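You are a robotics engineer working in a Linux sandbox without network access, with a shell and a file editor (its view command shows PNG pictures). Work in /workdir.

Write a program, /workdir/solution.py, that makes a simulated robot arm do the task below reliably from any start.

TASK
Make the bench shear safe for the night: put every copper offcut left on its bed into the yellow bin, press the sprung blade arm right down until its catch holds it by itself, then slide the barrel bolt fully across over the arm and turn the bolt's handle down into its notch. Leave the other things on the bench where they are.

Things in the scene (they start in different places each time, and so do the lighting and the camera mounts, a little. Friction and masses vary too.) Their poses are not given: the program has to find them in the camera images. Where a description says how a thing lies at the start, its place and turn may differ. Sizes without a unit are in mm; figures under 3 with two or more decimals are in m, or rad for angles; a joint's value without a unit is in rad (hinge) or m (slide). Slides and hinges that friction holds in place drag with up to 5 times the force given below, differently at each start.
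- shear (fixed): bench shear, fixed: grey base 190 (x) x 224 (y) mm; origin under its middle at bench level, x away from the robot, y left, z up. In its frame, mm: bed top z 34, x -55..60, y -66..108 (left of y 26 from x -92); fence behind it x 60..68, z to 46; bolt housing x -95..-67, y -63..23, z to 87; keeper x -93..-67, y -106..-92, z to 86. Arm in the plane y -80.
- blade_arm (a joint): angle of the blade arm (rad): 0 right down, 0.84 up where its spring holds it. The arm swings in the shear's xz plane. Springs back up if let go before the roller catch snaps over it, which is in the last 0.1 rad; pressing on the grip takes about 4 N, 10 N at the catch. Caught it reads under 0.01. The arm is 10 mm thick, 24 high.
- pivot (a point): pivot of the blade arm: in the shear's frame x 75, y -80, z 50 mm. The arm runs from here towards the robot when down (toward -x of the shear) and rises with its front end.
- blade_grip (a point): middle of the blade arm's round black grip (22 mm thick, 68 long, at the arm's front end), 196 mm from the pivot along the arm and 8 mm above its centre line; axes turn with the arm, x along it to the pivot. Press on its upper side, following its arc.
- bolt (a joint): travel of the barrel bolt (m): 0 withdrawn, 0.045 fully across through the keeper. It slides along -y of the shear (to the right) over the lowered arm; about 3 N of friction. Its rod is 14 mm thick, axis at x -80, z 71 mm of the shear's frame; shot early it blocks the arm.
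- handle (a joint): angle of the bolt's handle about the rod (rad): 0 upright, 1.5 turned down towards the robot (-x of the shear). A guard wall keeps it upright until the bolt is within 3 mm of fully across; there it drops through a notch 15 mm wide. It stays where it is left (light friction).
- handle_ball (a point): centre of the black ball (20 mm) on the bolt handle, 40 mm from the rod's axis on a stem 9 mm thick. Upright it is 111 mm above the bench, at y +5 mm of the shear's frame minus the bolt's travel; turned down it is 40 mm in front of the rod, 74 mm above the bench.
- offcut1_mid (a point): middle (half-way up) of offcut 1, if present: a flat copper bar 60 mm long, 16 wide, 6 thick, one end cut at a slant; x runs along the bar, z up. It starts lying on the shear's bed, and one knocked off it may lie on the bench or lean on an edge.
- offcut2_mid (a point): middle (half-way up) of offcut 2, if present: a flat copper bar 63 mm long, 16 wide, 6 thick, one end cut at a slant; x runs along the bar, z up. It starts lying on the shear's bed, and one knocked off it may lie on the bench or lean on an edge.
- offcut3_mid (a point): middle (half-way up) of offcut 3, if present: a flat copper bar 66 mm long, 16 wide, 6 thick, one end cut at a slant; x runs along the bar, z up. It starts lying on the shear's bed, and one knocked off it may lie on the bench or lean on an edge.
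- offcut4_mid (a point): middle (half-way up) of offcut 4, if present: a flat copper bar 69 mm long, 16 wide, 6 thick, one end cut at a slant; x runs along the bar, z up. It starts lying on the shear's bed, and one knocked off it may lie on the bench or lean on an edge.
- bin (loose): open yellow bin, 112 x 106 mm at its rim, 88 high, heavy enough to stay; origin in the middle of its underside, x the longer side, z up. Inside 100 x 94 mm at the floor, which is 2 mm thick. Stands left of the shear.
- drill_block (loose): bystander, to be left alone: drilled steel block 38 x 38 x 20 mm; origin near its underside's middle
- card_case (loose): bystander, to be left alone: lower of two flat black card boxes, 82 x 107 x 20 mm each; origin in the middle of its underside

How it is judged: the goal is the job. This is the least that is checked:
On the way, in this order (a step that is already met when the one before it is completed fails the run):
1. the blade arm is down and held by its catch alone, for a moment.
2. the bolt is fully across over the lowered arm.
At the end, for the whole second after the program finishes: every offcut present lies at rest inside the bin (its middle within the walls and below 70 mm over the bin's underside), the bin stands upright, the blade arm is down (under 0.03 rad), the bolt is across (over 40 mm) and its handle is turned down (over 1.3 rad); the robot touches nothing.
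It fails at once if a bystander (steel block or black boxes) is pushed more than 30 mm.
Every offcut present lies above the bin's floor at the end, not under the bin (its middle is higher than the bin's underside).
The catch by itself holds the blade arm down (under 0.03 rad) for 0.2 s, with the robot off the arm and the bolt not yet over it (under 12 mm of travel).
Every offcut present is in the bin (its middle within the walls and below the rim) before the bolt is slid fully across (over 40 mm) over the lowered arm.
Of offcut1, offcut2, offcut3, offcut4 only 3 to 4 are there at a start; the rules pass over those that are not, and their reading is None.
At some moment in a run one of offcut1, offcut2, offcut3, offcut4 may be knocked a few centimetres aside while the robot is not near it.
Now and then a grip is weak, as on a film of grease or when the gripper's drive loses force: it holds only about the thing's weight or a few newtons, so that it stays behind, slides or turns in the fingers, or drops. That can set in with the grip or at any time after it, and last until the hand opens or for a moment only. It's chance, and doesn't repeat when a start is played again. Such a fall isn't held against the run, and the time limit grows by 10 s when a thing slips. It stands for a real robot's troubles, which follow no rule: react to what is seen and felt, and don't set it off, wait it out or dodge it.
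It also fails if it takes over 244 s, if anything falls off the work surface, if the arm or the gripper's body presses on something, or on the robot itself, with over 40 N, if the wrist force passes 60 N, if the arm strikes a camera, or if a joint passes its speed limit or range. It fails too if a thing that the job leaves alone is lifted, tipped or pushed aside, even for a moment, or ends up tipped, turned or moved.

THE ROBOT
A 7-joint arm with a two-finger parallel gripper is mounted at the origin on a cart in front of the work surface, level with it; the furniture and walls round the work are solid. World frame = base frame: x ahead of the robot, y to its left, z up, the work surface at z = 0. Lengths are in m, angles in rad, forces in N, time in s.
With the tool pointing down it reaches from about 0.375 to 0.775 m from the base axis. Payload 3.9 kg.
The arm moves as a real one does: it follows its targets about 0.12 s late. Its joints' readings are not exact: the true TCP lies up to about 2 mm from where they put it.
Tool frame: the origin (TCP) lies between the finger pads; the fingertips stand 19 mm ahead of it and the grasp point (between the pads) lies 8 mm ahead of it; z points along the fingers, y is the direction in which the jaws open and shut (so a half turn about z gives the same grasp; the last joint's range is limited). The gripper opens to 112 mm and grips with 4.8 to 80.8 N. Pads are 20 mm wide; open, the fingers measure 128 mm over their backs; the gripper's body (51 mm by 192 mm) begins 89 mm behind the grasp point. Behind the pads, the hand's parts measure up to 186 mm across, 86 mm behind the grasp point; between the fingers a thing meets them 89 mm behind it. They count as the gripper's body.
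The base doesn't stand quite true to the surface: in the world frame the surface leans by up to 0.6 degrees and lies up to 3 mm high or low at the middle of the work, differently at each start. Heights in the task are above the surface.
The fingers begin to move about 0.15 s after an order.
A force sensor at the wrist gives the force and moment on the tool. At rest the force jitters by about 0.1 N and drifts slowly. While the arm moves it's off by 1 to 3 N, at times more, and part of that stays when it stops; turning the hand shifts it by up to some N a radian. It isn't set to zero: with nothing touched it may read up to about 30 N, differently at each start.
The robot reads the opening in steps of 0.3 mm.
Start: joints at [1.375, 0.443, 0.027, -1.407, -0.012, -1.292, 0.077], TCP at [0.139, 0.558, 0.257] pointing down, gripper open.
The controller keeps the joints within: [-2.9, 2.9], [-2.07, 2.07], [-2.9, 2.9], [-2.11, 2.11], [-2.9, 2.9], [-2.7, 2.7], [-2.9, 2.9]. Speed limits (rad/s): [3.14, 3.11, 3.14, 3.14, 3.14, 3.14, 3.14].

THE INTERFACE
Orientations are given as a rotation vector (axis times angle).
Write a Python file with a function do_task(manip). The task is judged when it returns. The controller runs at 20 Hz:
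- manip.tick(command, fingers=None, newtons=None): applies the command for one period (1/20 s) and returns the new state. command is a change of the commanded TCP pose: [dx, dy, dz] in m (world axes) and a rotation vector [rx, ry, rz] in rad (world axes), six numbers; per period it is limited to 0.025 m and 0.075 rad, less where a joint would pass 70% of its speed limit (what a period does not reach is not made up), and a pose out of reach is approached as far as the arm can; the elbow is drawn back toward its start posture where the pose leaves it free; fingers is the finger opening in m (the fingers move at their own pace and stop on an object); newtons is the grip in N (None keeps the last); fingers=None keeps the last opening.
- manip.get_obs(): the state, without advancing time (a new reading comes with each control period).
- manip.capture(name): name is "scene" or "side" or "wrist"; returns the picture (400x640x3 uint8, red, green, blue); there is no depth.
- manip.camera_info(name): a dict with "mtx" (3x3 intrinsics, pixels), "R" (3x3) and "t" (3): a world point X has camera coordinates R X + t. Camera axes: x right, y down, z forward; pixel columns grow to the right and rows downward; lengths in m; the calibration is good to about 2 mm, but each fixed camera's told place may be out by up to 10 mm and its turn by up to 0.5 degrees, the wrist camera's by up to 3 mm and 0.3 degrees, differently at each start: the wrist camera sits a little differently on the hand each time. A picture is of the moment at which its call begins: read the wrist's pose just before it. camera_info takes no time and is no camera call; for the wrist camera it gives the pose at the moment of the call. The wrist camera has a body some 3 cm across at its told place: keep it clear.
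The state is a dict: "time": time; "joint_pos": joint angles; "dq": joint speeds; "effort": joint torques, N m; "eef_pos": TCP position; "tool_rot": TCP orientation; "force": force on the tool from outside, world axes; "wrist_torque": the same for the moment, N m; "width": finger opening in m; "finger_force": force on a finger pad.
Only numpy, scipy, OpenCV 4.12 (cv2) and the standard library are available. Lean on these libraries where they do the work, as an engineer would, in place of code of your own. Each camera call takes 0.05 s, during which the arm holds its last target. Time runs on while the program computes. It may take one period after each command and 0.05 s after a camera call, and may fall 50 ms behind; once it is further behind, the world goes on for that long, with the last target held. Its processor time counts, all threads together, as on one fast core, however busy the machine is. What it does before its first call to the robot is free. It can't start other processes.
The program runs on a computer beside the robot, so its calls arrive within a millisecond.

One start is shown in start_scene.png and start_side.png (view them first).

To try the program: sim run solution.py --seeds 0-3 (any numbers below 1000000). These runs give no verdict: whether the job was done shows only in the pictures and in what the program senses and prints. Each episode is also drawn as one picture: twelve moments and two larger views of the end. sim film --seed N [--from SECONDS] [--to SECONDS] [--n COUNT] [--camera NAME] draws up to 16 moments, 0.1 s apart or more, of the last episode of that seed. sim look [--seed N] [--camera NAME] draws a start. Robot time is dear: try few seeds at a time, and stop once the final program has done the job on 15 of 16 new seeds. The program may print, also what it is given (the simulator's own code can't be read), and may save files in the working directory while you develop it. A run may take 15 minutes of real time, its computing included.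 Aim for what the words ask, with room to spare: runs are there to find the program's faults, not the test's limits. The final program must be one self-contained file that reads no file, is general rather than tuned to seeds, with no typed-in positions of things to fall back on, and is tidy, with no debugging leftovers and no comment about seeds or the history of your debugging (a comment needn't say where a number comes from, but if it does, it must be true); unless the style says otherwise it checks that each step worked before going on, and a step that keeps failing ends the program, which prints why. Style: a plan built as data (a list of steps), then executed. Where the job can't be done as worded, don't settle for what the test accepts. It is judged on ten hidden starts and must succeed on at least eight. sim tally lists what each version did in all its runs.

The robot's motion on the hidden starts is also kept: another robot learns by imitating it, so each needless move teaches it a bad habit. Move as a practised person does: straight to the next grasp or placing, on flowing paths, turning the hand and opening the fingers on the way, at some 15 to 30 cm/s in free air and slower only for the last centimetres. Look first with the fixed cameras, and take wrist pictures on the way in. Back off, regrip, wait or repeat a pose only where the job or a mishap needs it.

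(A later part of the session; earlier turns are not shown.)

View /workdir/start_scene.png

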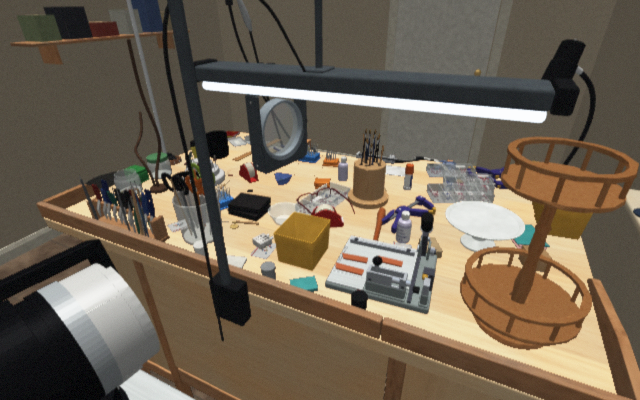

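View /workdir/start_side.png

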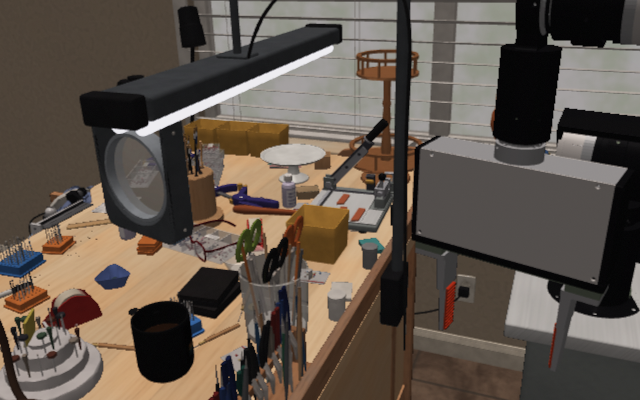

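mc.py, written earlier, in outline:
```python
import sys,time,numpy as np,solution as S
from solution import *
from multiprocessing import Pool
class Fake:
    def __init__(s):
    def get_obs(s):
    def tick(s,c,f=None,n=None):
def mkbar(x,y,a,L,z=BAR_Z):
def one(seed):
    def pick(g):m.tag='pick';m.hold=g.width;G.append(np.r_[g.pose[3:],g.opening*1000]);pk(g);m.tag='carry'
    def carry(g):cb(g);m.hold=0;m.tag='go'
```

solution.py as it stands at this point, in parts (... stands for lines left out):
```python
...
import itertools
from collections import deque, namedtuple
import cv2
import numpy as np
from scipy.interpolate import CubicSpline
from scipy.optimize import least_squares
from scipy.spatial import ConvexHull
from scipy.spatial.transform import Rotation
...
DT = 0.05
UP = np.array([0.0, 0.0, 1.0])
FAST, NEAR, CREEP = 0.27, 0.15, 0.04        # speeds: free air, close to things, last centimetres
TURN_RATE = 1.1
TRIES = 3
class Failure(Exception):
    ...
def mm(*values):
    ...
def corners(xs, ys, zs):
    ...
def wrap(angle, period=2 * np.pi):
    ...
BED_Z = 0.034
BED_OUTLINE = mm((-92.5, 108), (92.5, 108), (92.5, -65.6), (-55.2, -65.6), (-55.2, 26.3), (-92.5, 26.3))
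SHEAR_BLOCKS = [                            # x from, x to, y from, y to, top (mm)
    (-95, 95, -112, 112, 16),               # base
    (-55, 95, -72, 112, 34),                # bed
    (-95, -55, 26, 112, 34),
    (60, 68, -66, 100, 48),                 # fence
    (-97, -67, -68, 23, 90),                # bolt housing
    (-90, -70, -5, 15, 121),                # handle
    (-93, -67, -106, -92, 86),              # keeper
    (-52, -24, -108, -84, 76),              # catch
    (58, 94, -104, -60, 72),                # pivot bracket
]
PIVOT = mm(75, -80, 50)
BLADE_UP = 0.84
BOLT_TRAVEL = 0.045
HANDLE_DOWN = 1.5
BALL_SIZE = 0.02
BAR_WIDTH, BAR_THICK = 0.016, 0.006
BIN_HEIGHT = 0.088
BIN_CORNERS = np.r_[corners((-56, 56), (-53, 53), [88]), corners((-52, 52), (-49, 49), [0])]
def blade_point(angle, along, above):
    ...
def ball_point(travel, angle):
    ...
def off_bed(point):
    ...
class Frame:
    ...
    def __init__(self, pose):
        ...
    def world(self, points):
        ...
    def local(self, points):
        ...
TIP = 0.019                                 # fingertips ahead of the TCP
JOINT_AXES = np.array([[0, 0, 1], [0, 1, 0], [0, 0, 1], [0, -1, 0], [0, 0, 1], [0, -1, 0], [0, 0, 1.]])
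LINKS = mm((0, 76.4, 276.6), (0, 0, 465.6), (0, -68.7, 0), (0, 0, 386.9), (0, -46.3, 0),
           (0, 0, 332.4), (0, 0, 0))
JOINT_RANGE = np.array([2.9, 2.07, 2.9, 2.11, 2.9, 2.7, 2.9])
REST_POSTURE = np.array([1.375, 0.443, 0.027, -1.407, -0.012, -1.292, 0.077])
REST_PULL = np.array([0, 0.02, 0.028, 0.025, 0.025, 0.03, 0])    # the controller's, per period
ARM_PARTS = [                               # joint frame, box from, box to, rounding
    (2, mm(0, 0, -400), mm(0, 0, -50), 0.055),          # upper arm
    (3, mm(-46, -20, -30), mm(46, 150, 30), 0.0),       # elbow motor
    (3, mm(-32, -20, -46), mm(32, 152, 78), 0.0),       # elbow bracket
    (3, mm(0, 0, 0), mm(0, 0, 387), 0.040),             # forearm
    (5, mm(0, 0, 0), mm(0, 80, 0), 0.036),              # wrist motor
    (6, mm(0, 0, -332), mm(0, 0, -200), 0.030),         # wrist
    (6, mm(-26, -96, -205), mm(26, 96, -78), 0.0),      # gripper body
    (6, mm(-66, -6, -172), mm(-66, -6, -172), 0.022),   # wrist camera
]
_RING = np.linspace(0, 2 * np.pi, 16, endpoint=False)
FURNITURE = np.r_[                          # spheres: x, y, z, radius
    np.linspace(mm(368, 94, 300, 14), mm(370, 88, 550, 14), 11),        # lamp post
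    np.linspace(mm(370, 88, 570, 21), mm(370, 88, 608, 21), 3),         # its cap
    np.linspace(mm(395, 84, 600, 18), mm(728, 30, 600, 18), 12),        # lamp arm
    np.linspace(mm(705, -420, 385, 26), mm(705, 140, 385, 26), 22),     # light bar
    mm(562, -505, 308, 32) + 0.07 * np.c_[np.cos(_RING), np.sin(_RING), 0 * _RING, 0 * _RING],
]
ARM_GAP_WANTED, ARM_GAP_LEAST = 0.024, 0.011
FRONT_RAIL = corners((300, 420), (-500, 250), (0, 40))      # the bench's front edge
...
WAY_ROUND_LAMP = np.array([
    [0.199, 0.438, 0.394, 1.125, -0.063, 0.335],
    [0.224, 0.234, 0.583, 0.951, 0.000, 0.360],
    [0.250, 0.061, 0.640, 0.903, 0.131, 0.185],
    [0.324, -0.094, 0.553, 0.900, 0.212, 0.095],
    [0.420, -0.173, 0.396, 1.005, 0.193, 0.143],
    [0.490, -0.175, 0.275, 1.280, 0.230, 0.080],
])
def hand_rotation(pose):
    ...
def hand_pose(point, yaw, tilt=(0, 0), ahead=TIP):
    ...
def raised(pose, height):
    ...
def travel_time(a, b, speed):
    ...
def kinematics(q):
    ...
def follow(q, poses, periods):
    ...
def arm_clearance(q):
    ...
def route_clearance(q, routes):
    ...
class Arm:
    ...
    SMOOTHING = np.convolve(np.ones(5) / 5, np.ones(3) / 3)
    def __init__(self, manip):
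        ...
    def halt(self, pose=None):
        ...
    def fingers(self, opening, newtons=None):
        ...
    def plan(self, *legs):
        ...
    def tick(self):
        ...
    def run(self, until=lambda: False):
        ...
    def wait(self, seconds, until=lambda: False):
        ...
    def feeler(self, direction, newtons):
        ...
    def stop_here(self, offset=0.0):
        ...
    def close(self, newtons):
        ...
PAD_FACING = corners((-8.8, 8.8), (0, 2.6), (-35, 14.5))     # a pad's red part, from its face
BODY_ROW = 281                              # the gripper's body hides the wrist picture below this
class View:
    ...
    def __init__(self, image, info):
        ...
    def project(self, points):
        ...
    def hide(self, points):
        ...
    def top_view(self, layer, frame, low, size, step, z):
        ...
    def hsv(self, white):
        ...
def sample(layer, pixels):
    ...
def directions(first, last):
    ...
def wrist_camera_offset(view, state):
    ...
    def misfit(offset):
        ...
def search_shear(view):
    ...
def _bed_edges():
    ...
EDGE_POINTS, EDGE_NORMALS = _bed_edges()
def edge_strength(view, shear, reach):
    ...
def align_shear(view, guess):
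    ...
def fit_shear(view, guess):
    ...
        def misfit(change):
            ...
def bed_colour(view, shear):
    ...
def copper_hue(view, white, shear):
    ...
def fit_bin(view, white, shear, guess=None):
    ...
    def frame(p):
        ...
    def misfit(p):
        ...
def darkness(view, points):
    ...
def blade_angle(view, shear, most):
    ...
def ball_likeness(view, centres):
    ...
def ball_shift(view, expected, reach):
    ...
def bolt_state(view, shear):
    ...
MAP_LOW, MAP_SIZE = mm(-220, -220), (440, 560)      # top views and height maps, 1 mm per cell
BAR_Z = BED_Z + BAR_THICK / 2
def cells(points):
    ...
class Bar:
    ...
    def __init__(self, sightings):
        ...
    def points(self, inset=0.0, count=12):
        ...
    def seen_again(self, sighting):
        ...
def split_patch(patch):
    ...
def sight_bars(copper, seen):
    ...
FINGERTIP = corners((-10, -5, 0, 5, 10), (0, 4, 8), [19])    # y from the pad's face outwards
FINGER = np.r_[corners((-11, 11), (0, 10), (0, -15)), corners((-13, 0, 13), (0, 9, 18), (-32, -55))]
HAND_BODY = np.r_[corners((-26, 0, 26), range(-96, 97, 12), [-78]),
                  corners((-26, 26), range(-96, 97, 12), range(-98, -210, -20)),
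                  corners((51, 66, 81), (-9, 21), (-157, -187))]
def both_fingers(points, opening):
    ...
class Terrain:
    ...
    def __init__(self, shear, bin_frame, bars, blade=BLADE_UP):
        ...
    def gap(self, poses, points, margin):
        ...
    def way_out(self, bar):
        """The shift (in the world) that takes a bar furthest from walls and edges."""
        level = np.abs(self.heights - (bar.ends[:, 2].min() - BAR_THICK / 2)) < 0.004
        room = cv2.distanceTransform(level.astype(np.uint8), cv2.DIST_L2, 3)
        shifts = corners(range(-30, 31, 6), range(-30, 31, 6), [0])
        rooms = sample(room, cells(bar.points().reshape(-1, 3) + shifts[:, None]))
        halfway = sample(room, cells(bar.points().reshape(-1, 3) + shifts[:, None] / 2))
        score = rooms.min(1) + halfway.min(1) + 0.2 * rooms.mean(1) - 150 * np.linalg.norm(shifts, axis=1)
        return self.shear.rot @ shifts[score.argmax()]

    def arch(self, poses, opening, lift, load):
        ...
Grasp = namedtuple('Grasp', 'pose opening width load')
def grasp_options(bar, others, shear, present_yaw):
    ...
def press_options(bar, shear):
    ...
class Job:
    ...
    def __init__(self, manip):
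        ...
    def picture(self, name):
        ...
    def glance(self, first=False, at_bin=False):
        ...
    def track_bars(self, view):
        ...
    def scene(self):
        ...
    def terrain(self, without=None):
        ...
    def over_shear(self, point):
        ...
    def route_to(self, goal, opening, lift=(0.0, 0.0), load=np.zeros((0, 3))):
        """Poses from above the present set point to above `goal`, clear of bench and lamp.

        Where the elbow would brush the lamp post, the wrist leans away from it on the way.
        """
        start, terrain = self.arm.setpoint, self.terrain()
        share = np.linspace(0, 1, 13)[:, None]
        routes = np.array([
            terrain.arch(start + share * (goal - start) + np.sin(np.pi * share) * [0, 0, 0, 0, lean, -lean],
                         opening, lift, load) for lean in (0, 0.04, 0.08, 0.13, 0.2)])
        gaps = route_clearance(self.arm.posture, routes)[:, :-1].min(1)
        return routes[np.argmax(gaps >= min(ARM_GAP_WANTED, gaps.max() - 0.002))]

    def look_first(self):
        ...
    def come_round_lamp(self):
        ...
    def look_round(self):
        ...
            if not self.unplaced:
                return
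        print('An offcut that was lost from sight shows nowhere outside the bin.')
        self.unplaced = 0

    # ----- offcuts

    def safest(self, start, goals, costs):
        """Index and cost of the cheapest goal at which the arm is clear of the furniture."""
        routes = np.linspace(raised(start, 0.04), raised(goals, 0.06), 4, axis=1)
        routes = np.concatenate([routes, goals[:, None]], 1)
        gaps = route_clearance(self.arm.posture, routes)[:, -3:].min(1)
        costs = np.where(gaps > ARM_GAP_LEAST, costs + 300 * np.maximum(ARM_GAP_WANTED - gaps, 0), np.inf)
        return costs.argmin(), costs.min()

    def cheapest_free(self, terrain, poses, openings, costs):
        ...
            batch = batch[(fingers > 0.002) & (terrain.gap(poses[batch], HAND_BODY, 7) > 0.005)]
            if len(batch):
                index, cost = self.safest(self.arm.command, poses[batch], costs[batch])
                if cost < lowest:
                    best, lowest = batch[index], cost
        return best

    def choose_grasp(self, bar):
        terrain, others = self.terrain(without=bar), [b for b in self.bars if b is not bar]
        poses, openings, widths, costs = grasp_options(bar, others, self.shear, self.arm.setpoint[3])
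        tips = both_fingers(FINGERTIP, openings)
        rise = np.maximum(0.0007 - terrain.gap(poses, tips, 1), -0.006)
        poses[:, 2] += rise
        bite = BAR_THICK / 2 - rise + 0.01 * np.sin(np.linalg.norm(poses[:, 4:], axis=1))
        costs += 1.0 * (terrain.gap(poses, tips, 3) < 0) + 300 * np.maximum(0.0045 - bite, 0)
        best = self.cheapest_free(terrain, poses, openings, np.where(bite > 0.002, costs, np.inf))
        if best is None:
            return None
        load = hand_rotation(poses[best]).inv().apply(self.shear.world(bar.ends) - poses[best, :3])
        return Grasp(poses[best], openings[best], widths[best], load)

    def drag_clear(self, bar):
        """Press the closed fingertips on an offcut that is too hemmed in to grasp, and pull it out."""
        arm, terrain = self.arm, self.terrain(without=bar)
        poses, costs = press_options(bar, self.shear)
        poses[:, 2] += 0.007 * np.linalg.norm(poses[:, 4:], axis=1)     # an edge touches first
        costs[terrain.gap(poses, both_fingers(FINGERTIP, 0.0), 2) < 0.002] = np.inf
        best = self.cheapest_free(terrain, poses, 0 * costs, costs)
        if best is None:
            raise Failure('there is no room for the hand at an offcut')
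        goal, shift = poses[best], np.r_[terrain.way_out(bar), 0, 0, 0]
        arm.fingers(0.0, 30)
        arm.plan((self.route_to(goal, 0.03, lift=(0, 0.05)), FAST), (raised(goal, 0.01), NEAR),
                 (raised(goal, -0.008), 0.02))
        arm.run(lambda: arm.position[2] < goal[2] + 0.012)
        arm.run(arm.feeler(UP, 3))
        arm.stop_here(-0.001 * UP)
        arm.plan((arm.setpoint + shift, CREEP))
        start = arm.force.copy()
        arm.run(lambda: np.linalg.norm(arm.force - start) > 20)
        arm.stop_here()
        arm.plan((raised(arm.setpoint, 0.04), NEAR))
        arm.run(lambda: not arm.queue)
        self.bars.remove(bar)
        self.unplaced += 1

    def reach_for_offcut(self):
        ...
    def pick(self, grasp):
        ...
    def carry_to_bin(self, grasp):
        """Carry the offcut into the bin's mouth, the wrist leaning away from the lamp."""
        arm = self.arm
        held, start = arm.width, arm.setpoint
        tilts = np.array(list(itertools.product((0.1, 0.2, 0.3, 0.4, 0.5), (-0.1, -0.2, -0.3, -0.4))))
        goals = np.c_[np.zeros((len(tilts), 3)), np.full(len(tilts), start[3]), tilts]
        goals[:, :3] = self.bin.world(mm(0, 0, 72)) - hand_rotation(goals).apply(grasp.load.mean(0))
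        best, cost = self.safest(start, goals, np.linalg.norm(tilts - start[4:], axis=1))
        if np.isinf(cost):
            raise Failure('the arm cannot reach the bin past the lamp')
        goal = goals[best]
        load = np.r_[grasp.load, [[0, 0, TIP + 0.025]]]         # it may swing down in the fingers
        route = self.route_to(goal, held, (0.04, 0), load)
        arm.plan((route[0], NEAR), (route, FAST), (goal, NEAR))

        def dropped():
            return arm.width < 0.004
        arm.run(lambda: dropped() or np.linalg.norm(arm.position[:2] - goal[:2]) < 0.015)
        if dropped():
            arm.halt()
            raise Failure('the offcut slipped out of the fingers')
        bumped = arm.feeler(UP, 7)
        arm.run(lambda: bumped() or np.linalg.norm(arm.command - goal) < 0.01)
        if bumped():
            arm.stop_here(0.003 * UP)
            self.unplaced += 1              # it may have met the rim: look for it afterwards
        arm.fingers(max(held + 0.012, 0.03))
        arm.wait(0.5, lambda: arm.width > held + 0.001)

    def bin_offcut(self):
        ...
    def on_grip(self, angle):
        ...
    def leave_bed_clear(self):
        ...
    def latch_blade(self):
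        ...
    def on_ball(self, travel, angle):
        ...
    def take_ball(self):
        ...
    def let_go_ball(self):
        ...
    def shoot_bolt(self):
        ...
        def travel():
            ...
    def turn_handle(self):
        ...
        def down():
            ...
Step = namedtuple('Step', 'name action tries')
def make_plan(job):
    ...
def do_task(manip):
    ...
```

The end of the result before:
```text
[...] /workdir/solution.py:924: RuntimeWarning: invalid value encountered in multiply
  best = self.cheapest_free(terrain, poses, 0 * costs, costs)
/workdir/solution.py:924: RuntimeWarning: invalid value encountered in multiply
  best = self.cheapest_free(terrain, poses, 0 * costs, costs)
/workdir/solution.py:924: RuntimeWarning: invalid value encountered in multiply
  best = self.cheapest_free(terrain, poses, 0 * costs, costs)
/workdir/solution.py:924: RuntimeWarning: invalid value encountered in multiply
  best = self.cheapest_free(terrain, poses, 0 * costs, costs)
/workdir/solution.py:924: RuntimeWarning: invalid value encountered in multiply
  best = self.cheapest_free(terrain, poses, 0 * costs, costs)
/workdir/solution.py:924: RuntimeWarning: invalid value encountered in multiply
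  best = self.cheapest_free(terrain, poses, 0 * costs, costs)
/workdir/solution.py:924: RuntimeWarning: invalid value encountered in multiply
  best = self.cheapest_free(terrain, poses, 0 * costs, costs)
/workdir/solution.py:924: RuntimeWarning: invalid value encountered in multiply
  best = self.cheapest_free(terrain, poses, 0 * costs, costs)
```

```bash
cd /workdir && cat > dbg.py <<'EOF'
import sys;sys.argv=['x','2']
import mc,solution as S,numpy as np
from solution import *
cf=Job.cheapest_free
def w(s,t,p,o,c):
    r=cf(s,t,p,o,c)
    if r is None and o.max()>0 and not getattr(s,'done',0) and len(s.bars)==1:
        s.done=1
        f=t.gap(p,both_fingers(FINGER,o),2);b=t.gap(p,HAND_BODY,7)
        routes=np.linspace(raised(s.arm.command,0.04),raised(p,0.06),4,axis=1);routes=np.concatenate([routes,p[:,None]],1)
        g=route_clearance(s.arm.posture,routes)[:,-3:].min(1)
        print(s.bars[0].middle*1000,s.bars[0].yaw,'bin',s.shear.local(s.bin.origin)*1000,len(p),'bite',np.isfinite(c).sum(),'+f',(np.isfinite(c)&(f>.002)).sum(),'+b',(np.isfinite(c)&(f>.002)&(b>.005)).sum())
        ok=np.isfinite(c)&(f>.002)&(b>.005)
        for i in np.argsort(-np.where(ok,g,-1))[:2]:print('   ',p[i,3:],o[i],g[i]*1000,ok[i])
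        i=np.argmax(np.where(np.isfinite(c)&(g>.011),np.minimum(f,b),-1));print('   arm ok:',p[i,3:],o[i],f[i]*1000,b[i]*1000,g[i]*1000)
    return r
Job.cheapest_free=w
for k in (1,11,12,16,19,20,25,26,29,30,39,41):mc.one(k)
EOF
OMP_NUM_THREADS=1 python3 dbg.py 2>&1 | grep -v -i -e warn -e cheapest
```

```text
[ -4.23 139.38   3.19] 0.5044355773978149 bin [-27.51 206.46   0.  ] 976 bite 0 +f 0 +b 0
    [ 0.31 -0.02  0.05] 0.03 -5.8805723434847375 False
    [ 0.31  0.   -0.  ] 0.03 -0.9008031009130544 False
   arm ok: [ 0.31 -0.02  0.05] 0.03 19.626275778233683 96.77910854998088 -5.8805723434847375
[ 46.2  135.2    3.19] 0.10385165583360943 bin [-15.88 208.05   0.  ] 992 bite 530 +f 84 +b 82
    [1.73 0.3  0.05] 0.07997358309076927 -4.588154333451545 True
    [1.73 0.3  0.05] 0.07297358309076928 -4.588154333451545 True
   arm ok: [1.73 0.35 0.06] 0.07997358309076927 -15.794818111099236 38.33278780967604 11.535139460778918
[ 29.04 134.09   3.19] 0.4218540945306599 bin [-55.03 196.91   0.  ] 1004 bite 294 +f 96 +b 78
    [ 0.07 -0.    0.05] 0.023 -21.0 True
    [ 0.07  0.   -0.  ] 0.023 -21.0 True
   arm ok: [ 0.25  0.14 -0.53] 0.023 -45.38931058492003 -12.968116546281342 15.335773458366964
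[ 27.72 148.95   3.19] 2.133060269662005 bin [-73.9  237.38   0.  ] 1036 bite 724 +f 558 +b 558
    [1.73 0.3  0.05] 0.03 -3.4826323634809877 True
    [1.73 0.3  0.05] 0.023 -3.4826323634809877 True
   arm ok: [ 1.91 -0.14 -0.05] 0.03 19.3372123483112 64.1051740367881 -21.0
[ 39.28 150.14   3.19] 0.40555010348810827 bin [-14.5  219.22   0.  ] 1004 bite 614 +f 96 +b 96
    [1.85 0.29 0.08] 0.07997335032979316 -9.654630704208769 True
    [1.85 0.29 0.08] 0.07297335032979317 -9.654630704208769 True
   arm ok: [ 0.28  0.15 -0.53] 0.023 -31.799442632722872 -12.968116546281328 12.454884177562285
[-14.56 140.8    3.19] 2.8837636384705463 bin [-46.54 224.67   0.  ] 1288 bite 938 +f 70 +b 68
    [2.5  0.21 0.28] 0.023 -3.7963060372527906 True
    [2.5  0.18 0.24] 0.023 -4.987784331991801 True
   arm ok: [ 1.11  0.36 -0.18] 0.07297349586605338 -2.3733463939545203 35.81222252410898 20.95752112843784
[ 14.11 137.15   3.19] 2.626742724325287 bin [-39.25 213.66   0.  ] 1568 bite 252 +f 0 +b 0
    [ 2.47 -0.37 -0.47] 0.03 -47.38997977341691 False
    [ 2.47 -0.34 -0.43] 0.03 -51.05441658987508 False
   arm ok: [ 2.47 -0.37 -0.47] 0.03 -49.476112933430706 6.430427928598659 -47.38997977341691
[ 50.48 186.55   3.19] 0.5027333092731161 bin [-57.42 265.66   0.  ] 1004 bite 1004 +f 1004 +b 500
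    [1.84 0.14 0.04] 0.07297322761473954 -21.0 True
    [1.84 0.1  0.03] 0.07297322761473954 -21.0 True
   arm ok: [ 0.27  0.15 -0.53] 0.03 16.375278690199952 -12.968116546281328 12.737975864695297
[ 12.18 136.55   3.19] 2.967811678523549 bin [ -7.23 205.15   0.  ] 1036 bite 24 +f 0 +b 0
    [ 2.98 -0.1  -0.59] 0.03 -19.24443085508438 False
    [ 2.98 -0.09 -0.54] 0.03 -15.130620575544018 False
   arm ok: [ 1.41  0.35 -0.06] 0.07297355230393877 -15.794818111099232 38.33278780967604 15.935687355713869
[ 55.15 150.41   3.19] 0.381408353038171 bin [-51.11 255.75   0.  ] 992 bite 992 +f 794 +b 382
    [1.73 0.2  0.03] 0.07297337776860455 -13.490567003615883 True
    [1.73 0.2  0.03] 0.07997337776860454 -13.490567003615883 True
   arm ok: [ 0.16  0.09 -0.54] 0.023 -4.836855326651453 -12.968116546281342 16.686583038002944
[ 28.08 155.78   3.19] 0.5442304374932208 bin [-67.54 230.86   0.  ] 976 bite 976 +f 794 +b 376
    [1.92 0.24 0.09] 0.07297317003501327 -13.044634815287035 True
    [1.92 0.24 0.09] 0.07997317003501327 -13.624688686656272 True
   arm ok: [ 0.35  0.19 -0.52] 0.03 8.610687090498843 -12.9681165462813 21.121411127822185
[ 37.25 182.79   3.19] 0.7156213979899755 bin [-52.12 245.67   0.  ] 1000 bite 1000 +f 768 +b 406
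    [ 2.08 -0.04 -0.02] 0.07297291009668122 -21.0 True
    [ 2.08 -0.09 -0.05] 0.07297291009668122 -21.0 True
   arm ok: [ 0.51  0.27 -0.48] 0.03 16.37527869019995 -12.968116546281342 11.784982420426891
```

```bash
cd /workdir && cat > e2.py <<'EOF'
exec(open('ed.py').read())
between("    def safest(", "    def choose_grasp(", '''    def safest(self, start, moves, costs):
        """Index and cost of the cheapest move (N, poses, 6) that keeps the arm from the furniture."""
        ways = np.linspace(raised(start, 0.04), raised(moves[:, 0], 0.06), 6, axis=1)
        gaps = route_clearance(self.arm.posture, np.concatenate([ways, moves], 1))
        on_the_way, there = gaps[:, :4].min(1), gaps[:, 4:].min(1)
        costs = costs + 300 * np.maximum(ARM_GAP_WANTED - there, 0)
        costs[(there < ARM_GAP_LEAST) | (on_the_way < ARM_GAP_LEAST / 2)] = np.inf
        return costs.argmin(), costs.min()

    def cheapest_free(self, terrain, moves, openings, costs):
        """Index of the cheapest move that has room for fingers, hand and arm; None if none has."""
        order = np.argsort(costs)[:np.isfinite(costs).sum()]
        best, lowest = None, np.inf
        for batch in np.split(order, range(50, len(order), 50)):
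            if not len(batch) or costs[batch[0]] > lowest:
                break
            self.arm.tick()
            for poses in moves.swapaxes(0, 1):
                fingers = terrain.gap(poses[batch], both_fingers(FINGER, openings[batch]), 2)
                batch = batch[(fingers > 0.002) & (terrain.gap(poses[batch], HAND_BODY, 7) > 0.005)]
                if not len(batch):
                    break
            else:
                index, cost = self.safest(self.arm.command, moves[batch], costs[batch])
                if cost < lowest:
                    best, lowest = batch[index], cost
        return best

''')
rep("best = self.cheapest_free(terrain, poses, openings, np.where(bite > 0.002, costs, np.inf))","costs[bite < 0.002] = np.inf\n        best = self.cheapest_free(terrain, poses[:, None], openings, costs)")
rep('''        best = self.cheapest_free(terrain, poses, 0 * costs, costs)
''','''        shift = np.r_[terrain.way_out(bar), 0, 0, 0]
        moves = np.linspace(poses, poses + shift, 3, axis=1)
        best = self.cheapest_free(terrain, moves, np.zeros(len(poses)), costs)
''')
rep("        goal, shift = poses[best], np.r_[terrain.way_out(bar), 0, 0, 0]\n","        goal = poses[best]\n")
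between("        tilts = np.array(list(itertools.product((0.1","        if np.isinf(cost)",'''        turns = np.array(list(itertools.product(np.linspace(start[3], 1.4, 3), (0.1, 0.2, 0.3, 0.4, 0.5),
                                                (-0.1, -0.2, -0.3, -0.4))))
        goals = np.c_[np.zeros((len(turns), 3)), turns]
        goals[:, :3] = self.bin.world(mm(0, 0, 72)) - hand_rotation(goals).apply(grasp.load.mean(0))
        best, cost = self.safest(start, goals[:, None], np.linalg.norm(turns - start[3:], axis=1))
''')
rep('''        return routes[np.argmax(gaps >= min''','''        if gaps.max() < ARM_GAP_LEAST / 2:
            raise Failure('there is no way past the lamp')
        return routes[np.argmax(gaps >= min''')
rep('''        room = cv2.distanceTransform(level.astype(np.uint8), cv2.DIST_L2, 3)
''','''        room = cv2.distanceTransform(level.astype(np.uint8), cv2.DIST_L2, 3).clip(0, 26)
''')
save()
EOF
python3 e2.py; export OMP_NUM_THREADS=1 OPENBLAS_NUM_THREADS=1; for m in 0 1 2; do python3 mc.py $m 160 | cut -c1-260; done
```

```text
arm [14.85 17.54 19.38 20.93 24.95]
body [-0.97  5.68  8.66 10.98 13.26]
time [25.45 25.75 26.2  26.6  30.1 ]
cpu [31.4  34.45 43.87 47.88 59.14]
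15 pick 11 carry 4 [ 0.58 -0.2   0.26] [[1.98, 0.18, 0.08, 30.0], [1.8, 0.29, 0.07, 30.0], [2.02, 0.05, 0.02, 30.0], [1.91, 0.09, 0.03, 30.0]]
16 pick 13 carry 37 [ 0.57 -0.19 -0.23] [[1.21, 0.28, -0.11, 30.0], [1.24, 0.28, -0.1, 30.0], [1.25, 0.09, -0.03, 30.0], [1.34, 0.1, -0.02, 30.0]]
16 pick 6 carry 26 [ 0.56 -0.21 -0.23] [[1.36, 0.24, -0.05, 30.0], [1.52, 0.2, -0.01, 30.0], [1.36, 0.1, -0.02, 23.0], [1.23, 0.09, -0.03, 30.0]]
17  11 carry 51 [ 0.58 -0.21 -0.13] [[1.41, 0.25, -0.04, 30.0], [1.3, 0.29, -0.08, 30.0], [1.32, 0.1, -0.02, 30.0], [1.53, 0.05, -0.0, 30.0]]
17 pick 10 carry 19 [ 0.56 -0.18 -0.12] [[1.42, 0.3, -0.04, 30.0], [1.5, 0.35, -0.03, 30.0], [1.44, 0.15, -0.02, 30.0], [1.43, 0.15, -0.02, 30.0]]
23 drag -1 drag 124 [ 0.57 -0.19  0.25] [[1.8, 0.24, 0.06, 30.0], [1.84, 0.34, 0.09, 30.0], [1.89, 0.09, 0.03, 30.0], [0.0, 0.0, 0.0, -1.0], [1.82, 0.15, 0.04, 30.0]]
22 go 5 carry 116 [ 0.55 -0.18  0.25] [[1.74, -0.1, -0.02, 30.0], [2.0, 0.32, 0.15, 30.0], [1.82, 0.1, 0.02, 23.0], [1.75, 0.15, 0.03, 30.0]]
22 pick 5 carry 78 [ 0.56 -0.18  0.01] [[1.61, 0.3, 0.01, 30.0], [1.67, 0.35, 0.03, 30.0], [1.59, 0.15, 0.0, 30.0], [1.75, 0.1, 0.02, 30.0]]
0 fail 1 drag
arm [ 5.9  16.24 19.13 20.92 25.59]
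body [-3.2  -0.91  6.63 10.25 13.2 ]
time [16.65 17.93 26.15 26.65 33.75]
cpu [30.77 32.81 41.33 45.67 66.85]
6 carry 13 carry 100 [ 0.57 -0.2  -0.11] [[1.53, 0.35, -0.01, 30.0], [1.51, 0.35, -0.02, 30.0], [1.48, 0.1, -0.01, 30.0], [1.34, 0.1, -0.02, 30.0]]
12 go 10 carry 9 [ 0.57 -0.21  0.06] [[1.44, 0.25, -0.03, 30.0], [1.43, 0.25, -0.04, 30.0], [1.55, 0.1, -0.0, 30.0], [1.87, 0.0, 0.0, 30.0]]
13 go 11 carry 153 [ 0.57 -0.2  -0.21] [[1.53, 0.35, -0.01, 30.0], [1.19, 0.28, -0.11, 30.0], [1.34, 0.15, -0.03, 30.0], [1.54, 0.0, 0.0, 23.0]]
14 drag -2 drag 56 [ 0.57 -0.22  0.26] [[1.87, 0.14, 0.04, 30.0], [1.98, 0.18, 0.08, 30.0], [1.77, 0.05, 0.01, 30.0], [-18.0, 30.0, 0.0, -1.0], [1.65, 0.1, 0.01, 30.0]]
15 pick 10 carry 104 [ 0.57 -0.19 -0.15] [[1.34, 0.54, -0.13, 23.0], [1.48, 0.3, -0.03, 30.0], [1.36, 0.1, -0.02, 23.0], [1.44, 0.1, -0.01, 30.0]]
22 go -3 drag 124 [ 0.57 -0.19  0.25] [[1.8, 0.24, 0.06, 30.0], [1.84, 0.34, 0.09, 30.0], [1.89, 0.09, 0.03, 30.0], [-24.0, -0.0, 0.0, -1.0], [1.94, 0.14, 0.05, 30.0]]
16 carry -3 drag 76 [ 0.57 -0.18  0.1 ] [[1.49, 0.3, -0.02, 30.0], [1.47, 0.35, -0.04, 30.0], [1.65, 0.15, 0.01, 30.0], [12.0, 30.0, 0.0, -1.0], [2.23, -0.28, -0.21, 30.0]]
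22 go -2 drag 14 [ 0.57 -0.21  0.11] [[1.67, 0.25, 0.02, 30.0], [1.56, 0.25, -0.0, 30.0], [1.57, 0.1, 0.0, 30.0], [-30.0, 30.0, 0.0, -1.0], [1.3, 0.1, -0.03, 30.0]]
10 fail 26 drag
32 [ 0.55 -0.2  -0.07] there is no room for the hand at an offcut[(array([-37.84, -45.57,  37.  ]), 1.0779890250855482)] []
66 [ 0.57 -0.19 -0.23] there is no room for the hand at an offcut[(array([ -1.58, -41.58,  37.  ]), 1.1437294020883846)] []
71 [ 0.55 -0.2   0.14] there is no room for the hand at an offcut[(array([ 19.83, -43.11,  37.  ]), 2.047561636424741)] []
82 [ 0.58 -0.18 -0.15] there is no room for the hand at an offcut[(array([ 11.58, -41.69,  37.  ]), 1.5596395419511206)] []
85 [ 0.55 -0.2  -0.02] there is no room for the hand at an offcut[(array([ 38.1 , -41.59,  37.  ]), 1.1447319710345)] []
121 [ 0.57 -0.21  0.18] there is no room for the hand at an offcut[(array([ -1.59, -39.69,  37.  ]), 1.1329959918952381)] []
125 [ 0.57 -0.2  -0.06] there is no room for the hand at an offcut[(array([ 20.69, -39.66,  37.  ]), 1.975976590397144)] []
139 [ 0.56 -0.2  -0.19] an offcut does not come to lie where the hand can take it[(array([ -0.36, -12.44,  37.  ]), 2.1758404031833143)] [array([30., 12.]), array([0., 0.]), array([0., 0.])]
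145 [ 0.56 -0.21  0.2 ] there is no room for the hand at an offcut[(array([ 46.32, -44.63,  37.  ]), 1.5315231327812524)] []
157 [ 0.55 -0.18 -0.06] there is no room for the hand at an offcut[(array([-38.7 , -54.27,  36.56]), 1.4980997841214494)] []
arm [ 5.17 12.84 18.5  20.92 26.59]
body [ 4.51  5.87  9.56 11.38 13.74]
time [15.6  26.09 26.95 27.65 40.25]
cpu [31.95 35.65 42.05 45.36 63.14]
5 pick 12 carry 85 [ 0.55 -0.2  -0.02] [[1.7, 0.45, 0.06, 79.97], [1.42, 0.25, -0.04, 30.0], [1.38, 0.25, -0.05, 30.0], [1.47, 0.05, -0.0, 30.0]]
5 pick 8 carry 49 [ 0.56 -0.2  -0.06] [[1.91, 0.42, 0.15, 23.0], [1.46, 0.35, -0.04, 30.0], [1.32, 0.15, -0.04, 30.0], [1.65, 0.05, 0.0, 30.0]]
6 pick 11 carry 143 [ 0.56 -0.18  0.  ] [[1.51, 0.45, -0.03, 30.0], [1.55, 0.3, -0.01, 30.0], [1.63, 0.15, 0.01, 30.0], [1.6, 0.15, 0.0, 30.0]]
6 pick 11 carry 80 [ 0.57 -0.22 -0.25] [[1.37, 0.49, -0.1, 30.0], [1.36, 0.2, -0.04, 30.0], [1.34, 0.05, -0.01, 30.0], [1.17, 0.09, -0.04, 30.0]]
11 carry 12 carry 48 [ 0.56 -0.2   0.01] [[2.04, 0.4, 0.2, 30.0], [1.69, 0.35, 0.04, 30.0], [1.57, 0.35, -0.0, 30.0], [1.39, 0.15, -0.03, 30.0]]
22 go 5 carry 73 [ 0.56 -0.21 -0.12] [[2.61, -0.03, -0.04, 30.0], [1.58, 0.35, 0.0, 23.0], [1.43, 0.3, -0.04, 30.0], [1.44, 0.1, -0.01, 30.0]]
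21 pick 5 carry 78 [ 0.56 -0.18  0.01] [[1.27, 0.05, -0.01, 30.0], [1.61, 0.3, 0.01, 30.0], [1.67, 0.35, 0.03, 30.0], [1.75, 0.1, 0.02, 30.0]]
22 pick 5 carry 18 [ 0.56 -0.19 -0.12] [[1.79, 0.49, 0.11, 30.0], [1.44, 0.35, -0.04, 30.0], [1.62, 0.35, 0.02, 30.0], [1.55, 0.15, -0.0, 30.0]]
51 fail 59 drag
1 [ 0.56 -0.18 -0.19] an offcut does not come to lie where the hand can take it[(array([ 91.77, 163.38,   3.89]), 0.5043909737726773)] [array([30.,  6.]), array([24.,  6.]), array([24.,  6.])]
11 [ 0.55 -0.2   0.05] an offcut does not come to lie where the hand can take it[(array([ 58.2 , 141.2 ,   3.89]), 0.1038407721890952)] [array([12.,  6.]), array([0., 0.]), array([0., 0.])]
12 [ 0.55 -0.18 -0.17] an offcut does not come to lie where the hand can take it[(array([ 77.04, 170.09,   3.89]), 0.42181469979453656)] [array([30., 24.]), array([18., 12.]), array([0., 0.])]
15 [ 0.57 -0.19 -0.08] an offcut does not come to lie where the hand can take it[(array([ 55.42, 173.5 ,   3.89]), 2.4597961649873783)] [array([0., 0.]), array([0., 0.]), array([0., 0.])]
16 [ 0.56 -0.2  -0.22] an offcut does not come to lie where the hand can take it[(array([ 39.72, 178.95,   3.89]), 2.1331076800109097)] [array([12., 30.]), array([0., 0.]), array([0., 0.])]
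17 [ 0.57 -0.21  0.03] an offcut does not come to lie where the hand can take it[(array([ 40.68, 144.42,   3.89]), 3.111950003508476)] [array([0., 0.]), array([0., 0.]), array([0., 0.])]
19 [ 0.56 -0.18 -0.12] an offcut does not come to lie where the hand can take it[(array([105.28, 162.14,   3.89]), 0.40551186963431274)] [array([24., -0.]), array([30., 12.]), array([12., -0.])]
20 [ 0.55 -0.2  -0.2 ] an offcut does not come to lie where the hand can take it[(array([-14.56, 140.8 ,   3.89]), 2.883789655580845)] [array([0., 0.]), array([0., 0.]), array([0., 0.])]
23 [ 0.57 -0.19 -0.2 ] an offcut does not come to lie where the hand can take it[(array([ 45.19, 185.73,   3.89]), 0.040259229571492555)] [array([6., 0.]), array([0., 0.]), array([0., 0.])]
25 [ 0.55 -0.22 -0.15] an offcut does not come to lie where the hand can take it[(array([ 14.11, 137.15,   3.89]), 2.626787900799685)] [array([0., 0.]), array([0., 0.]), array([0., 0.])]
26 [ 0.56 -0.21 -0.23] an offcut does not come to lie where the hand can take it[(array([ 50.48, 186.55,   3.89]), 0.5026888011378134)] [array([0., 0.]), array([0., 0.]), array([0., 0.])]
29 [ 0.55 -0.2   0.01] an offcut does not come to lie where the hand can take it[(array([ 12.18, 130.55,   3.89]), 2.9678296532155333)] [array([-0., -6.]), array([0., 0.]), array([0., 0.])]
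30 [ 0.55 -0.2  -0.22] an offcut does not come to lie where the hand can take it[(array([ 55.15, 168.41,   3.89]), 0.3813719128767752)] [array([-0., 18.]), array([0., 0.]), array([0., 0.])]
37 [ 0.57 -0.19 -0.23] an offcut does not come to lie where the hand can take it[(array([ 89.  , 149.76,   3.89]), 0.016344537898471616)] [array([ 30., -24.]), array([0., 0.]), array([0., 0.])]
```

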